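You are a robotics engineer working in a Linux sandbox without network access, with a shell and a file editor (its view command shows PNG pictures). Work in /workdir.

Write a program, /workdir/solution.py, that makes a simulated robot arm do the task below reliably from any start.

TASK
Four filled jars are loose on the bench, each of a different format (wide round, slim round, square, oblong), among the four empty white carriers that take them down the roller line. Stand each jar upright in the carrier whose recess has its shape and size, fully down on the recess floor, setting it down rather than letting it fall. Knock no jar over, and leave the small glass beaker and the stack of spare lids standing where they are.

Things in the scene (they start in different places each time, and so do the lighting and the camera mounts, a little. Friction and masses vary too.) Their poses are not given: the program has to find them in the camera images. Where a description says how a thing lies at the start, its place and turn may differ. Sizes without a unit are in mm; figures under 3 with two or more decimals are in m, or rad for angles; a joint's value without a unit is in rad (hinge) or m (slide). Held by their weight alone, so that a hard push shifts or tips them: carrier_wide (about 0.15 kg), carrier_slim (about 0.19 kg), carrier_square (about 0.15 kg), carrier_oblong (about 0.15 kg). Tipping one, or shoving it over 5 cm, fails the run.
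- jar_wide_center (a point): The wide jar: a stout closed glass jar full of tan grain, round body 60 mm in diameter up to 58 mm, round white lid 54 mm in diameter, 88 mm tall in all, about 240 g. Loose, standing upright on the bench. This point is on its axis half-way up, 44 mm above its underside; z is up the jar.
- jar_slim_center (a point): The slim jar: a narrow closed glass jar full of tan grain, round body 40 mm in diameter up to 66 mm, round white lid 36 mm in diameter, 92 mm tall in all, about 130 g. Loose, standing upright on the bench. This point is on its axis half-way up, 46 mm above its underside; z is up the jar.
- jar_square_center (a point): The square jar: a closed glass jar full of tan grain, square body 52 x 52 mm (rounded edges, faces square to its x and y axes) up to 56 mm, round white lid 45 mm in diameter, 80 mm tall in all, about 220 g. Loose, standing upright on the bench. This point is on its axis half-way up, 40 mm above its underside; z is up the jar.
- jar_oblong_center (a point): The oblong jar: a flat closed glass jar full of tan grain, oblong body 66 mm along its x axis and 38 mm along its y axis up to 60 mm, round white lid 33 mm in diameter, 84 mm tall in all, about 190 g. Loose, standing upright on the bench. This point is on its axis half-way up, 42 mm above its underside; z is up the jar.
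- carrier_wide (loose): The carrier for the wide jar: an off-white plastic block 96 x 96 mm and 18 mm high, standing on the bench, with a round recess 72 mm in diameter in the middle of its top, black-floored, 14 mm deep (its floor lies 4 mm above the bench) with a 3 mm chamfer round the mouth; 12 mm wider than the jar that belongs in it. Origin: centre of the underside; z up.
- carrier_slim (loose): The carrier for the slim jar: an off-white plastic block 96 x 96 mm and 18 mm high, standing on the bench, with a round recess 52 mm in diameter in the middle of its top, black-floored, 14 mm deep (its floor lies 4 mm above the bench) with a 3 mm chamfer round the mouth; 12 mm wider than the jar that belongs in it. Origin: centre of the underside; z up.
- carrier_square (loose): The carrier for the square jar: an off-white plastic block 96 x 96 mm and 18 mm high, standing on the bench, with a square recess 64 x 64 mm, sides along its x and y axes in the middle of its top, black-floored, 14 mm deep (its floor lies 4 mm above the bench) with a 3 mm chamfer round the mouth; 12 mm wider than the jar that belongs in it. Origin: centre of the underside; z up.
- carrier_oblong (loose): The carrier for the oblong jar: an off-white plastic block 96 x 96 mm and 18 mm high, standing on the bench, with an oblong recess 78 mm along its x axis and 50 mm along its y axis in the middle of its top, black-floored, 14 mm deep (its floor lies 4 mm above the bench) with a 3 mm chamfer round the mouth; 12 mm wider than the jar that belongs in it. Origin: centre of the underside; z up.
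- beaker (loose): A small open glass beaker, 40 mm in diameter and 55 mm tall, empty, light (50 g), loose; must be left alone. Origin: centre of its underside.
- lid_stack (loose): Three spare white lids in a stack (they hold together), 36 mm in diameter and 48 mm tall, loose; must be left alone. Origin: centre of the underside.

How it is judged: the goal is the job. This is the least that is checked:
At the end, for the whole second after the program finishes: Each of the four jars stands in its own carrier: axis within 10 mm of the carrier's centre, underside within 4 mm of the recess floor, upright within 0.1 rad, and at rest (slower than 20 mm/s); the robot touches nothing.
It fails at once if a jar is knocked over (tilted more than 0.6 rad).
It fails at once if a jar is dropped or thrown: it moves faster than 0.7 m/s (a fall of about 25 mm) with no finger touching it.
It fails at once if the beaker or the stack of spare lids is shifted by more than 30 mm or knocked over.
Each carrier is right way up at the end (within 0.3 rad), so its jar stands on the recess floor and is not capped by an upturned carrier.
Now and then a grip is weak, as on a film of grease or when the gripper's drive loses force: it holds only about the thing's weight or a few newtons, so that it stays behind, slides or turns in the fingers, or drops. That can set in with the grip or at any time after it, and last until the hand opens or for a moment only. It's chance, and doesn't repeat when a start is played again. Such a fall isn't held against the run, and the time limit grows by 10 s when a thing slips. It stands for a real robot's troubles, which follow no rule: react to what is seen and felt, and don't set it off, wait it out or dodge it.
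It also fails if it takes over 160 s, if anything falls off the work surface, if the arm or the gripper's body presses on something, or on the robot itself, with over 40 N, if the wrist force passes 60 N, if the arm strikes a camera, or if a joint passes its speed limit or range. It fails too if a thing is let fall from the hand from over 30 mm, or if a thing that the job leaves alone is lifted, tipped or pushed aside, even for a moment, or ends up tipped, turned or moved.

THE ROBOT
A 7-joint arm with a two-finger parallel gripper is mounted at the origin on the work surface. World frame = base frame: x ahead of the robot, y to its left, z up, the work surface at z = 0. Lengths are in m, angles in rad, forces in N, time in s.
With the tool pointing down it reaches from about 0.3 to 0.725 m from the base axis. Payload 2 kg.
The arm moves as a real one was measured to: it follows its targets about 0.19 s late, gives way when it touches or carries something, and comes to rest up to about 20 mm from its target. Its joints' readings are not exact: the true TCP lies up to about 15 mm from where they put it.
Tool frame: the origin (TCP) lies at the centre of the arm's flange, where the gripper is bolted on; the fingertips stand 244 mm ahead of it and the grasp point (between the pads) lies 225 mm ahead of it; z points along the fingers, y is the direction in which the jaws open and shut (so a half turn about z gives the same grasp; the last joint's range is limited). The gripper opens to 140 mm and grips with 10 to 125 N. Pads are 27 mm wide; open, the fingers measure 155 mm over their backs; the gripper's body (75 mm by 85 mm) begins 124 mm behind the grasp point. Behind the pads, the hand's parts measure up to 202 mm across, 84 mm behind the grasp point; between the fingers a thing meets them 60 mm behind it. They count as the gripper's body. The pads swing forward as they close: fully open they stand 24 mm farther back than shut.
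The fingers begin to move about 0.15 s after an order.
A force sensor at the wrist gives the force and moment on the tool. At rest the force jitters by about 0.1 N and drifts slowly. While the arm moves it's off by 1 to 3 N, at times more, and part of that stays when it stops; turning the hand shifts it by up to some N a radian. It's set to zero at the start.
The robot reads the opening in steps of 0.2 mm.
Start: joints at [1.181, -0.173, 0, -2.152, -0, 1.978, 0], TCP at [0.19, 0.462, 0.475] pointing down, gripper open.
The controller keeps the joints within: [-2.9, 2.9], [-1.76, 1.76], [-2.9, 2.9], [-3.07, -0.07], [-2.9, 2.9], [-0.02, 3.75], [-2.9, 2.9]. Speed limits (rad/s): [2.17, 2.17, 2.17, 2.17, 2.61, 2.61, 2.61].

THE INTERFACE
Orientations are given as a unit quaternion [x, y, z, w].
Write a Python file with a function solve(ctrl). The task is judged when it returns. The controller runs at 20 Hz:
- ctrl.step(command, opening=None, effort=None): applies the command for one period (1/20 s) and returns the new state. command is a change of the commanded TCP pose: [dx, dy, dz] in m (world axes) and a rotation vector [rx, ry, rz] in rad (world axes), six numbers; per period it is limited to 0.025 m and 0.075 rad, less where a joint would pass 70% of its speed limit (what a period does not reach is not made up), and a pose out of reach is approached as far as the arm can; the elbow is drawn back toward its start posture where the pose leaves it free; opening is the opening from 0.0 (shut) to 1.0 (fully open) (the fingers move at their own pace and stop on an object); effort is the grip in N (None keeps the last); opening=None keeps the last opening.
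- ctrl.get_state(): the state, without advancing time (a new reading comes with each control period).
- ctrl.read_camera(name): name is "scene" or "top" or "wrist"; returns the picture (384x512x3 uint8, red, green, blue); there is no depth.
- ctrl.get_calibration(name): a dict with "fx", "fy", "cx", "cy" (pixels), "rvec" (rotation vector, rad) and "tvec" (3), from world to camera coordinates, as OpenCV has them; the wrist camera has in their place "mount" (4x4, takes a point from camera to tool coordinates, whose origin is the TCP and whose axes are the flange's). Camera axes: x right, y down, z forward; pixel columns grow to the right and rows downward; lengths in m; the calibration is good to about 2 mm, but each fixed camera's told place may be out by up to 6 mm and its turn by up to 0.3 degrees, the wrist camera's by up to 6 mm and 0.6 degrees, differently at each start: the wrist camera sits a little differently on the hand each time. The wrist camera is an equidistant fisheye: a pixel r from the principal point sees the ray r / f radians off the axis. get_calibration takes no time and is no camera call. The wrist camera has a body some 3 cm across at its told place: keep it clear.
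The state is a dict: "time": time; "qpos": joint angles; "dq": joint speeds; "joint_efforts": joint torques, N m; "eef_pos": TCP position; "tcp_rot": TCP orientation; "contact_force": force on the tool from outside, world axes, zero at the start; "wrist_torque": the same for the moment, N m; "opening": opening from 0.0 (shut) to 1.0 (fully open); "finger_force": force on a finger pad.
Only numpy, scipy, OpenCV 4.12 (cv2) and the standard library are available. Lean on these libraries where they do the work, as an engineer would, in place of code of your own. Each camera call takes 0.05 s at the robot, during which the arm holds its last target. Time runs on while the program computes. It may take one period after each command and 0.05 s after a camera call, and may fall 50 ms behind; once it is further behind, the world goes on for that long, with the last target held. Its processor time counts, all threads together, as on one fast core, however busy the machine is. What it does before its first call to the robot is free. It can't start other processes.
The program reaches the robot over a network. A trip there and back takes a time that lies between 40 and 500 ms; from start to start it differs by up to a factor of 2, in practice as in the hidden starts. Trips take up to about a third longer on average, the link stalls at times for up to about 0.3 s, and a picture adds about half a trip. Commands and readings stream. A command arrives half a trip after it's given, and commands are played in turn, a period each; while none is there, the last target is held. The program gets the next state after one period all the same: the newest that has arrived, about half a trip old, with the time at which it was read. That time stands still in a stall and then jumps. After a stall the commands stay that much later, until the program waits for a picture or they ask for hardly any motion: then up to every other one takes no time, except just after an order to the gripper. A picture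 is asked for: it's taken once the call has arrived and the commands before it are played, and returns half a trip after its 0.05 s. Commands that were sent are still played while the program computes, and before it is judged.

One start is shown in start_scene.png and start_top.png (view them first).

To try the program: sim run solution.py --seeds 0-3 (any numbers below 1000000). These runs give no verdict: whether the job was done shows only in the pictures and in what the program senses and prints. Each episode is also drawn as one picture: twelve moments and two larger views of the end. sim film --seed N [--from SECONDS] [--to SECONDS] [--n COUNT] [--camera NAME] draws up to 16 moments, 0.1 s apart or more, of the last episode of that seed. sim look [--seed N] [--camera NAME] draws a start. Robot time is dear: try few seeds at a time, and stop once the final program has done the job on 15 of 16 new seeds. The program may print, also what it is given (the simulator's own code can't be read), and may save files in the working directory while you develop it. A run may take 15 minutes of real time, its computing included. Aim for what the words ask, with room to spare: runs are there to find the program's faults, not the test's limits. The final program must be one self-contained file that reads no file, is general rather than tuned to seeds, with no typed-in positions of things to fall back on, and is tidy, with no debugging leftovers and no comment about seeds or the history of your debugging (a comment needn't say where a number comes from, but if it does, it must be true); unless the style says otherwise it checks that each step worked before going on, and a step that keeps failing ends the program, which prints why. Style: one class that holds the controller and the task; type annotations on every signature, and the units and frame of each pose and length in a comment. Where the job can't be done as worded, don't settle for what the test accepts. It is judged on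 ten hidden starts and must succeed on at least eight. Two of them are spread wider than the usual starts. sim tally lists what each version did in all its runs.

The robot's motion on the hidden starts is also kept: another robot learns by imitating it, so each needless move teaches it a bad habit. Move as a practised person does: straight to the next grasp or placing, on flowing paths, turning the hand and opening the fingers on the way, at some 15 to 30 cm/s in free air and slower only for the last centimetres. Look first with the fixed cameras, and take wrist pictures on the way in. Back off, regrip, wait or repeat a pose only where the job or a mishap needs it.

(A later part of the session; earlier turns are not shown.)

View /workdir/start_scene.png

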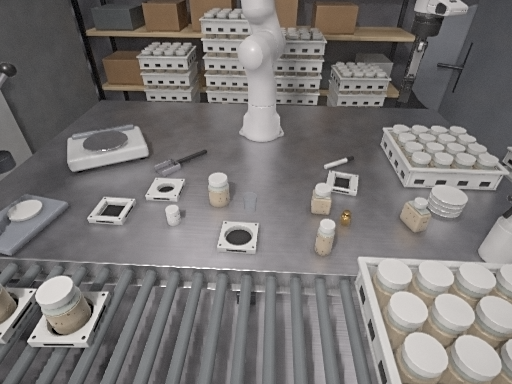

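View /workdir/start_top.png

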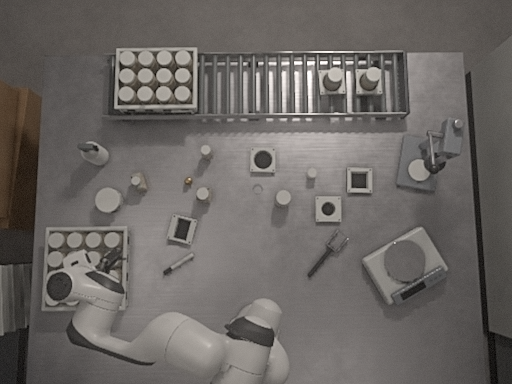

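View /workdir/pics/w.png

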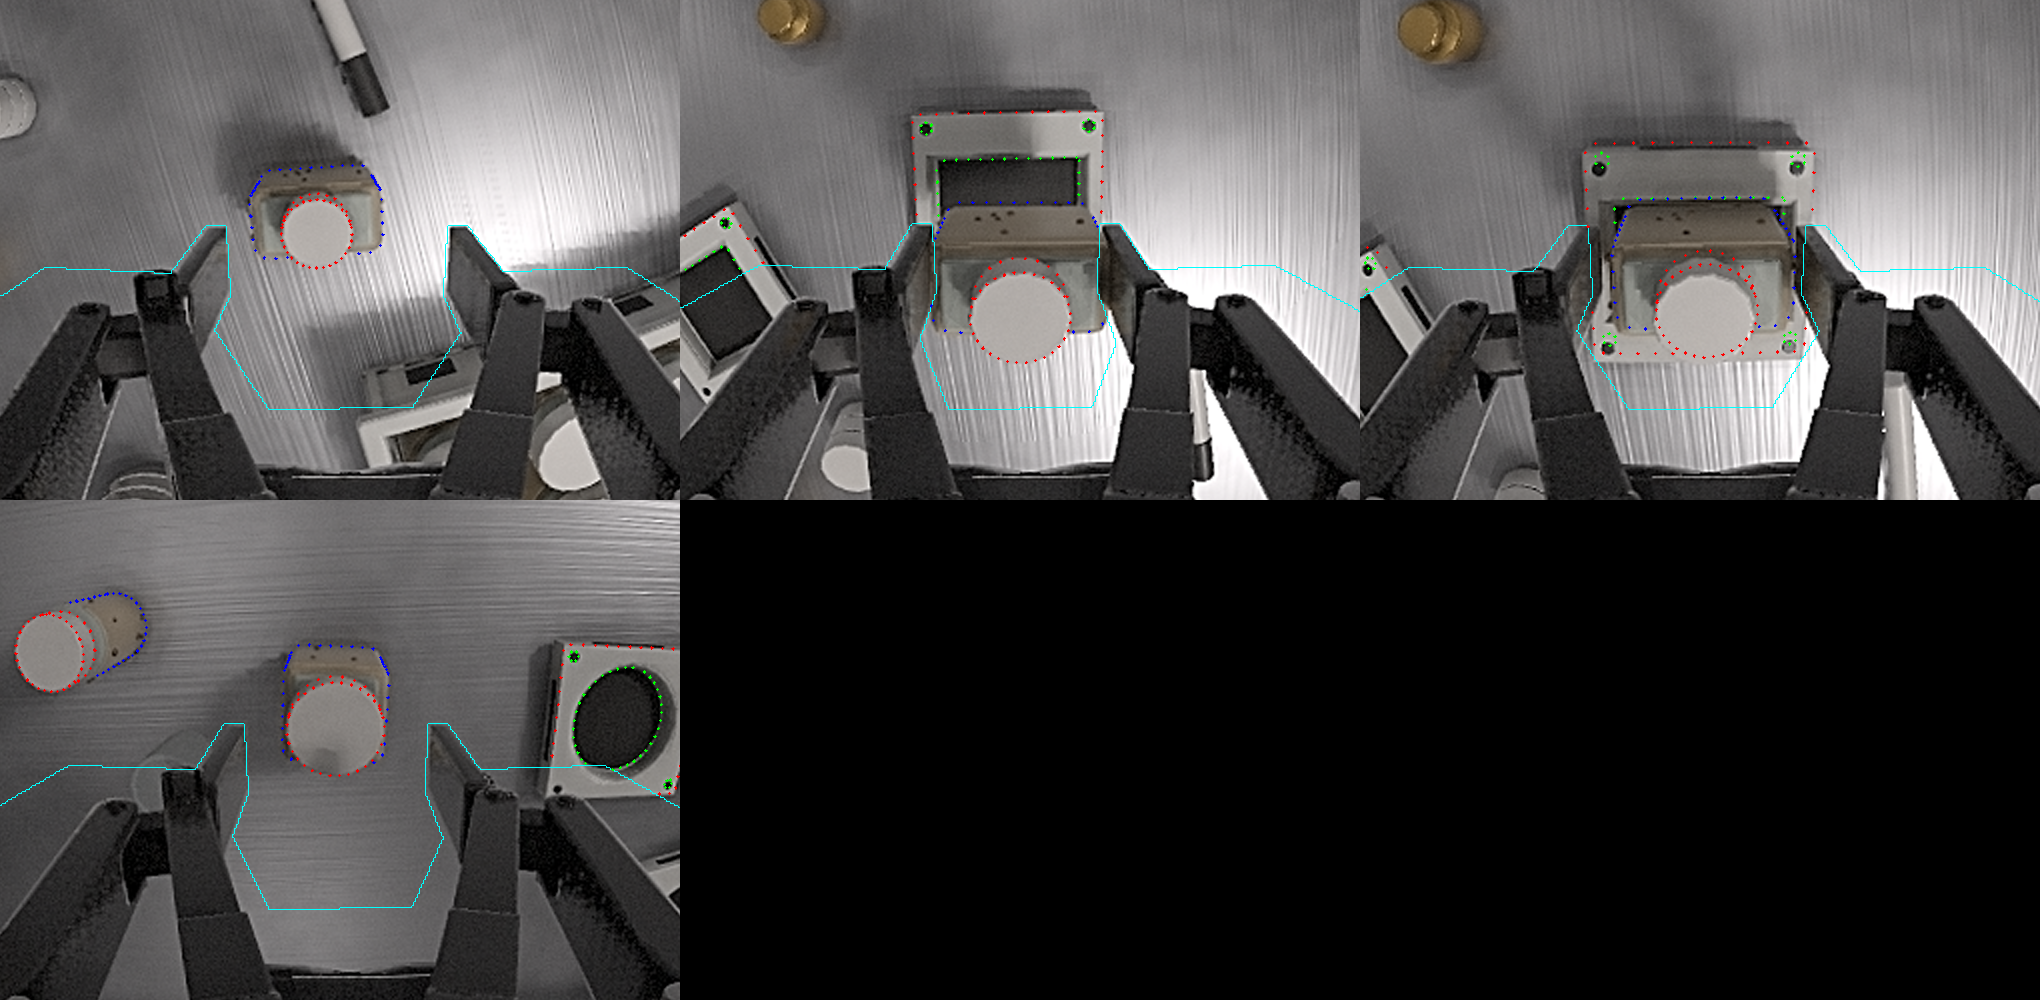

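```bash
cd /workdir; cat > dev/tr.py <<'E'
import sys,pickle,numpy as np
np.set_printoptions(precision=1,suppress=True,linewidth=200,floatmode='fixed')
L=pickle.load(open(f'data/run_{sys.argv[1]}.pkl','rb'));a,b=map(float,sys.argv[2:4]);pi={p[3] for p in L['pics']}
for i,s in enumerate(L['steps']):
    if a<=s['time']<=b:
        if i in pi: print('  pic')
        k=np.array([1e3]*3+[57.3]*3)
        print('%.2f'%s['time'],'cmd',((s['cmd']+s['corr'])*k)[:4],'rd',(s['rd']+s['corr'])*k,'dr',s['droop'][:3]*1e3,'F',s['contact_force'],'g %.1f f %.1f'%(s['opening']*140,s['finger_force']),s['gapcmd'] is not None and round(s['gapcmd']*1e3))
E
python3 dev/tr.py 0 6.2 8.6; python3 dev/tr.py 0 10.6 15; sim film --seed 0 --from 12.4 --to 14.9 --n 12
```

```text
6.22 cmd [418.9 116.0 102.6  85.5] rd [413.8 157.6 107.7  83.2   0.9   0.0] dr [0.0 0.0 0.7] F [-0.7 -1.7 -1.6] g 64.3 f 42.6 False
6.27 cmd [419.1 115.3  98.5  85.6] rd [415.7 146.6 107.7  83.4   0.9   0.1] dr [0.0 0.0 0.7] F [-1.1 -1.2 -2.0] g 64.3 f 42.6 False
6.31 cmd [419.1 115.1  95.5  85.6] rd [416.8 138.4 107.2  83.5   1.0   0.1] dr [0.0 0.0 0.7] F [-1.0 -1.4 -1.7] g 64.3 f 42.6 False
6.37 cmd [419.1 115.1  93.7  85.6] rd [417.2 128.9 105.9  83.7   1.2   0.1] dr [0.0 0.0 0.7] F [-0.4 -1.6 -1.6] g 64.3 f 42.6 False
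6.42 cmd [419.1 115.1  93.0  85.6] rd [416.8 122.9 103.9  83.8   1.3   0.1] dr [0.0 0.0 0.7] F [-0.9 -1.3 -2.4] g 64.3 f 42.6 False
6.47 cmd [419.1 115.1  92.9  85.6] rd [416.1 119.0 101.6  83.9   1.4   0.1] dr [0.0 0.0 0.7] F [-0.9 -1.2 -1.8] g 64.3 f 42.6 False
  pic
6.80 cmd [423.1 118.2  91.4  85.1] rd [415.3 120.9  90.8  84.1   1.8   0.7] dr [ 2.3 -0.2  0.8] F [-1.3  0.4 -2.4] g 64.3 f 42.6 False
6.84 cmd [423.3 115.9  86.4  85.0] rd [415.4 121.1  90.7  84.1   1.8   0.6] dr [ 4.1 -0.5  1.3] F [-1.1  0.4 -2.5] g 64.3 f 42.6 False
6.90 cmd [423.7 114.2  80.8  85.1] rd [415.5 121.3  90.7  84.2   1.7   0.6] dr [ 5.3 -0.8  1.6] F [-1.3  0.3 -1.8] g 64.3 f 42.6 False
6.95 cmd [424.3 112.9  76.1  85.1] rd [415.6 121.3  90.7  84.2   1.7   0.6] dr [ 6.2 -1.1  1.8] F [-1.2  0.5 -2.0] g 64.3 f 42.6 False
6.99 cmd [424.9 111.9  72.2  85.1] rd [415.8 121.3  90.7  84.2   1.7   0.7] dr [ 6.7 -1.4  1.9] F [-0.9  0.7 -1.8] g 64.3 f 42.6 False
7.04 cmd [425.4 111.1  69.1  85.2] rd [416.3 120.9  90.1  84.1   1.5   0.7] dr [ 6.9 -1.8  1.8] F [-1.0  0.6 -1.2] g 64.3 f 42.6 False
7.09 cmd [425.7 110.5  67.5  85.2] rd [416.9 120.1  88.6  84.1   1.4   0.7] dr [ 6.9 -2.0  1.8] F [-1.3  1.0 -1.0] g 64.3 f 42.6 False
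7.15 cmd [425.9 110.0  66.7  85.3] rd [417.4 118.5  85.3  84.1   1.2   0.7] dr [ 6.7 -2.3  1.8] F [-0.8  0.6 -0.8] g 64.3 f 42.6 False
7.20 cmd [425.9 109.5  66.3  85.3] rd [417.7 116.6  81.4  84.1   1.1   0.6] dr [ 6.6 -2.6  1.8] F [-0.9  0.6 -1.8] g 64.3 f 42.6 False
7.25 cmd [426.0 109.2  66.0  85.4] rd [417.8 114.5  77.1  84.2   1.0   0.5] dr [ 6.6 -2.8  1.7] F [-1.0  0.1 -2.9] g 64.3 f 42.6 False
7.30 cmd [426.1 108.9  65.9  85.4] rd [417.7 112.5  72.9  84.2   1.0   0.4] dr [ 6.8 -2.7  1.7] F [-0.9 -0.4 -2.8] g 64.3 f 42.6 False
7.34 cmd [426.2 108.8  63.2  85.4] rd [417.7 111.0  69.7  84.3   1.1   0.3] dr [ 7.0 -2.4  1.6] F [-0.6 -0.5 -2.7] g 64.3 f 42.6 False
7.39 cmd [426.4 108.9  58.1  85.4] rd [417.7 109.5  66.7  84.4   1.2   0.1] dr [ 7.3 -1.9  1.5] F [-1.0  0.1 -2.3] g 64.3 f 42.6 False
7.44 cmd [426.6 109.2  53.7  85.4] rd [417.8 108.5  64.4  84.4   1.2  -0.0] dr [ 7.5 -1.2  1.3] F [-1.0  0.1 -3.1] g 64.3 f 42.6 False
7.49 cmd [426.8 109.6  50.2  85.5] rd [418.0 107.7  63.0  84.5   1.2  -0.1] dr [ 7.7 -0.6  1.4] F [-0.7  0.2 -2.4] g 64.3 f 42.6 False
7.55 cmd [427.0 110.0  47.9  85.5] rd [418.5 107.2  62.0  84.6   1.2  -0.2] dr [7.8 0.0 1.6] F [-0.6  0.3 -2.0] g 64.3 f 42.6 False
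7.59 cmd [427.1 110.5  46.7  85.5] rd [419.1 107.2  61.3  84.6   1.1  -0.2] dr [7.7 0.5 1.6] F [-0.6  0.3 -1.8] g 64.3 f 42.6 False
7.65 cmd [427.1 110.9  45.4  85.4] rd [419.9 107.5  59.5  84.6   1.0  -0.1] dr [7.6 0.9 1.6] F [-0.7  0.0 -1.6] g 64.3 f 42.6 False
7.70 cmd [427.0 111.3  44.2  85.4] rd [420.3 107.9  57.2  84.7   0.9  -0.0] dr [7.3 1.0 1.6] F [-0.7  0.4 -1.9] g 64.3 f 42.6 False
7.75 cmd [426.9 111.5  42.9  85.4] rd [420.4 108.2  54.3  84.7   0.8  -0.0] dr [7.0 1.1 1.6] F [-1.0  0.3 -2.0] g 64.3 f 42.6 False
7.80 cmd [426.7 111.8  41.7  85.4] rd [420.2 108.4  51.2  84.7   0.9  -0.1] dr [6.8 1.2 1.5] F [-0.7  0.5 -2.3] g 64.3 f 42.6 False
7.85 cmd [426.6 111.9  40.4  85.4] rd [419.9 108.7  48.3  84.7   0.9  -0.1] dr [6.8 1.3 1.4] F [-0.6  0.1 -2.3] g 64.3 f 42.6 False
7.89 cmd [426.6 112.1  39.2  85.4] rd [419.8 108.9  46.2  84.7   1.0  -0.1] dr [6.9 1.5 1.3] F [-0.6  0.3 -2.2] g 64.3 f 42.6 False
7.94 cmd [426.6 112.3  37.9  85.4] rd [419.7 109.3  44.0  84.7   1.0  -0.2] dr [7.0 1.6 1.2] F [-1.0  0.3 -2.4] g 64.3 f 42.6 False
7.99 cmd [426.6 112.4  36.7  85.4] rd [419.7 109.6  42.2  84.7   1.1  -0.2] dr [7.1 1.7 1.2] F [-4.5 -0.5  8.4] g 64.3 f 43.9 False
8.04 cmd [426.6 112.4  39.2  85.4] rd [420.1 110.1  42.2  84.8   1.0  -0.2] dr [7.1 1.7 2.0] F [-1.2  0.1  1.1] g 64.3 f 42.9 82
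8.10 cmd [426.6 112.4  41.7  85.4] rd [420.2 110.2  42.2  84.7   1.0  -0.2] dr [7.1 1.7 2.0] F [-2.0 -0.3  2.3] g 64.3 f 43.1 82
8.15 cmd [426.6 112.4  44.2  85.4] rd [420.2 110.2  42.2  84.7   1.0  -0.2] dr [7.1 1.7 2.0] F [-2.6 -0.6  3.4] g 64.3 f 43.1 82
8.19 cmd [426.6 112.4  44.2  85.4] rd [420.2 110.2  42.2  84.7   1.0  -0.2] dr [7.1 1.7 2.0] F [-2.9 -0.7  4.4] g 64.3 f 43.2 False
  pic
8.47 cmd [426.6 112.4  44.5  85.4] rd [420.7 111.1  42.4  84.7   0.8  -0.2] dr [0.0 0.0 2.0] F [-0.9  0.0  0.3] g 82.3 f 0.0 False
8.53 cmd [426.6 112.4  46.2  85.4] rd [420.7 111.1  42.4  84.7   0.8  -0.2] dr [0.0 0.0 2.0] F [-1.0  0.1  0.2] g 82.3 f 0.0 False
8.57 cmd [426.6 112.4  49.9  85.4] rd [420.7 111.2  42.4  84.7   0.8  -0.2] dr [0.0 0.0 2.0] F [-0.8  0.2  0.2] g 82.3 f 0.0 False
10.62 cmd [ 518.5 -270.1  125.7   -4.3] rd [ 505.7 -239.6  133.9    4.5   -1.4   -0.4] dr [0.0 0.0 2.0] F [ 2.7 -3.2  0.5] g 70.0 f 0.0 70
10.67 cmd [ 518.5 -270.3  123.8   -4.4] rd [ 507.6 -248.0  133.5    2.7   -1.3   -0.5] dr [0.0 0.0 2.0] F [ 2.9 -3.4  1.4] g 70.0 f 0.0 70
10.72 cmd [ 518.5 -270.3  122.6   -4.4] rd [ 510.0 -257.8  132.2    0.7   -1.3   -0.6] dr [0.0 0.0 2.0] F [ 2.5 -3.5  0.8] g 70.0 f 0.0 70
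10.77 cmd [ 518.5 -270.3  122.1   -4.4] rd [ 511.3 -263.4  130.9   -0.4   -1.2   -0.7] dr [0.0 0.0 2.0] F [ 1.6 -3.5  0.8] g 70.0 f 0.0 70
10.82 cmd [ 518.5 -270.3  122.0   -4.4] rd [ 512.6 -268.9  128.3   -1.5   -1.0   -0.8] dr [0.0 0.0 2.0] F [ 2.2 -3.9  0.3] g 70.0 f 0.0 70
  pic
11.13 cmd [ 521.1 -266.8  116.2   -4.3] rd [ 517.1 -266.3  114.3   -2.4   -1.1    0.8] dr [1.6 0.6 2.2] F [ 1.9 -2.5 -0.4] g 70.0 f 0.0 False
11.19 cmd [ 521.0 -267.6  111.2   -4.7] rd [ 517.5 -265.9  114.3   -2.4   -1.1    0.9] dr [2.4 0.6 2.6] F [ 1.6 -2.0 -0.3] g 70.0 f 0.0 False
11.23 cmd [ 521.1 -268.1  105.1   -5.0] rd [ 517.7 -265.8  114.5   -2.4   -1.1    0.9] dr [3.0 0.4 3.0] F [ 1.7 -1.9 -0.3] g 70.0 f 0.0 False
11.28 cmd [ 521.2 -268.5   99.9   -5.3] rd [ 518.0 -265.9  114.7   -2.4   -1.2    0.8] dr [3.2 0.3 3.1] F [ 1.6 -2.3 -0.2] g 70.0 f 0.0 False
11.33 cmd [ 521.4 -268.9   95.6   -5.5] rd [ 518.1 -265.9  114.8   -2.6   -1.2    0.8] dr [3.3 0.2 3.2] F [ 1.5 -2.4 -0.0] g 70.0 f 0.0 False
11.39 cmd [ 521.4 -269.2   88.7   -5.7] rd [ 518.1 -265.7  114.3   -2.9   -1.1    0.9] dr [ 3.2 -0.1  3.2] F [ 1.5 -2.4  0.6] g 70.0 f 0.0 False
11.44 cmd [ 521.4 -269.5   81.2   -5.8] rd [ 517.7 -265.2  112.9   -3.2   -1.0    0.9] dr [ 3.2 -0.4  3.1] F [ 1.8 -2.7  0.2] g 70.0 f 0.0 False
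11.48 cmd [ 521.5 -269.9   73.7   -6.0] rd [ 517.2 -264.6  110.9   -3.5   -0.8    1.0] dr [ 3.2 -0.9  3.1] F [ 1.7 -2.2  0.2] g 70.0 f 0.0 False
11.54 cmd [ 521.5 -270.3   66.7   -6.1] rd [ 516.7 -263.8  106.9   -3.8   -0.5    1.1] dr [ 3.4 -1.6  3.1] F [ 1.9 -2.3  0.2] g 70.0 f 0.0 False
11.59 cmd [ 521.7 -270.9   60.5   -6.1] rd [ 516.9 -263.7  102.6   -4.1   -0.4    1.1] dr [ 3.7 -2.5  3.0] F [ 1.6 -1.7  1.1] g 70.0 f 0.0 False
11.63 cmd [ 521.9 -271.6   55.1   -6.2] rd [ 517.5 -264.0   98.4   -4.3   -0.3    1.0] dr [ 3.9 -3.2  3.0] F [ 1.7 -2.5  1.7] g 70.0 f 0.0 False
11.69 cmd [ 522.0 -272.2   50.5   -6.2] rd [ 518.3 -264.8   91.4   -4.5   -0.1    0.8] dr [ 3.9 -3.8  3.0] F [ 2.0 -2.8  1.4] g 70.0 f 0.0 False
11.73 cmd [ 522.0 -272.7   46.7   -6.3] rd [ 518.7 -265.5   85.6   -4.6   -0.0    0.7] dr [ 3.7 -4.1  2.9] F [ 2.9 -2.8  0.7] g 70.0 f 0.0 False
11.79 cmd [ 521.9 -273.1   43.8   -6.3] rd [ 518.9 -266.5   76.9   -4.7    0.1    0.6] dr [ 3.4 -4.1  2.9] F [ 2.1 -2.3  0.0] g 70.0 f 0.0 False
11.84 cmd [ 521.8 -273.3   42.3   -6.3] rd [ 518.8 -267.5   69.3   -4.8    0.3    0.5] dr [ 3.2 -4.1  2.9] F [ 1.8 -2.8 -0.1] g 70.0 f 0.0 False
11.89 cmd [ 521.7 -273.4   41.6   -6.3] rd [ 518.5 -268.5   62.1   -4.8    0.4    0.4] dr [ 3.1 -3.9  2.8] F [ 2.6 -2.9 -0.8] g 70.0 f 0.0 False
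11.94 cmd [ 521.7 -273.4   41.6   -6.3] rd [ 518.3 -269.5   55.6   -4.9    0.6    0.3] dr [ 3.2 -3.7  2.8] F [ 2.6 -2.2 -0.7] g 70.0 f 0.0 False
11.99 cmd [ 521.7 -273.4   41.6   -6.3] rd [ 518.0 -270.4   50.1   -4.9    0.7    0.3] dr [ 3.2 -3.7  2.8] F [ 2.1 -2.3 -0.8] g 70.0 f 0.0 0
12.04 cmd [ 521.7 -273.4   41.6   -6.3] rd [ 517.9 -271.2   45.6   -5.0    0.8    0.2] dr [ 3.2 -3.7  2.8] F [ 1.9 -2.4 -1.0] g 70.0 f 0.0 0
12.08 cmd [ 521.7 -273.4   41.6   -6.3] rd [ 517.7 -271.8   42.7   -5.0    0.8    0.2] dr [ 3.2 -3.7  2.8] F [ 2.2 -2.2 -0.7] g 70.0 f 0.0 0
12.14 cmd [ 521.7 -273.4   41.6   -6.3] rd [ 517.6 -272.1   40.1   -5.1    0.8    0.2] dr [ 3.2 -3.7  2.8] F [ 2.2 -2.4 -0.9] g 70.0 f 0.0 0
12.19 cmd [ 521.7 -273.4   41.6   -6.3] rd [ 517.6 -272.2   39.0   -5.1    0.8    0.3] dr [ 3.2 -3.7  2.8] F [ 2.0 -2.4 -0.9] g 70.0 f 0.0 0
12.23 cmd [ 521.7 -273.4   41.6   -6.3] rd [ 517.8 -272.2   38.8   -5.1    0.8    0.3] dr [ 3.2 -3.7  2.8] F [ 1.9 -2.0 -0.5] g 64.1 f 0.0 0
12.29 cmd [ 521.7 -273.4   41.6   -6.3] rd [ 518.3 -272.0   38.8   -5.2    0.7    0.4] dr [ 3.2 -3.7  2.8] F [-5.3  0.1 34.8] g 50.4 f 35.6 0
12.33 cmd [ 521.7 -273.4   41.6   -6.3] rd [ 519.3 -272.4   39.8   -5.2    0.5    0.3] dr [ 3.2 -3.7  2.8] F [ 2.7 -1.3 -0.5] g 50.2 f 42.3 0
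12.39 cmd [ 521.7 -273.4   42.0   -6.3] rd [ 519.2 -272.0   39.4   -5.2    0.5    0.4] dr [0.0 0.0 2.8] F [ 1.7 -2.2 -2.3] g 50.2 f 42.3 False
12.43 cmd [ 521.7 -273.4   43.5   -6.3] rd [ 519.2 -271.8   39.1   -5.2    0.5    0.4] dr [0.0 0.0 2.8] F [ 1.3 -1.9  0.9] g 50.2 f 42.5 False
12.48 cmd [ 521.7 -273.4   47.3   -6.3] rd [ 519.2 -271.8   39.1   -5.3    0.5    0.5] dr [0.0 0.0 2.8] F [ 2.1 -2.0  0.8] g 50.2 f 42.5 False
12.54 cmd [ 521.7 -273.4   53.4   -6.3] rd [ 519.3 -271.6   39.0   -5.3    0.5    0.5] dr [0.0 0.0 2.8] F [ 1.5 -2.3  1.9] g 50.2 f 42.0 False
12.59 cmd [ 521.7 -273.4   61.7   -6.3] rd [ 519.4 -271.5   38.9   -5.3    0.5    0.6] dr [0.0 0.0 2.8] F [ 1.7 -1.9 -0.4] g 51.3 f 18.4 False
12.64 cmd [ 521.7 -273.4   71.2   -6.3] rd [ 519.4 -271.4   38.8   -5.4    0.4    0.6] dr [0.0 0.0 2.8] F [ 1.6 -2.5  1.4] g 51.3 f 16.1 False
12.69 cmd [ 521.7 -273.4   81.1   -6.3] rd [ 519.5 -271.4   38.8   -5.4    0.4    0.7] dr [0.0 0.0 2.8] F [ 2.0 -2.6 -1.0] g 51.3 f 15.9 False
12.74 cmd [ 521.7 -273.3   91.0   -6.3] rd [ 519.6 -271.4   39.2   -5.4    0.4    0.7] dr [0.0 0.0 2.8] F [ 1.7 -2.2 -1.8] g 51.3 f 15.8 False
12.79 cmd [ 521.8 -272.6  100.5   -6.3] rd [ 520.3 -271.6   40.4   -5.4    0.2    0.6] dr [0.0 0.0 2.8] F [ 1.5 -1.6 -2.8] g 51.3 f 15.4 False
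12.84 cmd [ 522.2 -270.7  108.8   -6.2] rd [ 521.7 -272.1   43.3   -5.4    0.0    0.5] dr [0.0 0.0 2.8] F [ 1.4 -2.2 -2.6] g 51.3 f 14.4 False
12.89 cmd [ 522.8 -267.2  115.0   -5.9] rd [ 523.0 -272.3   48.2   -5.4   -0.1    0.4] dr [0.0 0.0 2.8] F [ 1.4 -2.5 -2.9] g 51.3 f 13.0 False
12.93 cmd [ 523.8 -261.5  118.7   -5.6] rd [ 524.0 -272.4   53.9   -5.4   -0.2    0.4] dr [0.0 0.0 2.8] F [ 1.8 -2.5 -2.7] g 51.3 f 11.1 False
12.98 cmd [ 525.3 -253.5  120.3   -5.1] rd [ 525.3 -272.5   62.6   -5.4   -0.3    0.4] dr [0.0 0.0 2.8] F [ 2.1 -3.1 -2.3] g 44.0 f 9.8 False
13.03 cmd [ 527.1 -243.4  120.6   -4.4] rd [ 526.5 -272.4   72.7   -5.3   -0.4    0.4] dr [0.0 0.0 2.8] F [ 2.1 -3.1 -1.4] g 44.0 f 11.5 False
13.08 cmd [ 529.2 -231.7  120.6   -3.6] rd [ 527.6 -271.7   83.2   -5.2   -0.6    0.4] dr [0.0 0.0 2.8] F [ 2.6 -3.0 -0.5] g 42.6 f 14.7 False
13.14 cmd [ 531.5 -218.7  120.6   -2.8] rd [ 529.0 -269.7   95.0   -5.1   -0.8    0.4] dr [0.0 0.0 2.8] F [ 2.2 -4.3  0.9] g 19.4 f 0.0 False
picture: /workdir/pics/part_0_0.png
```

View /workdir/pics/part_0_0.png

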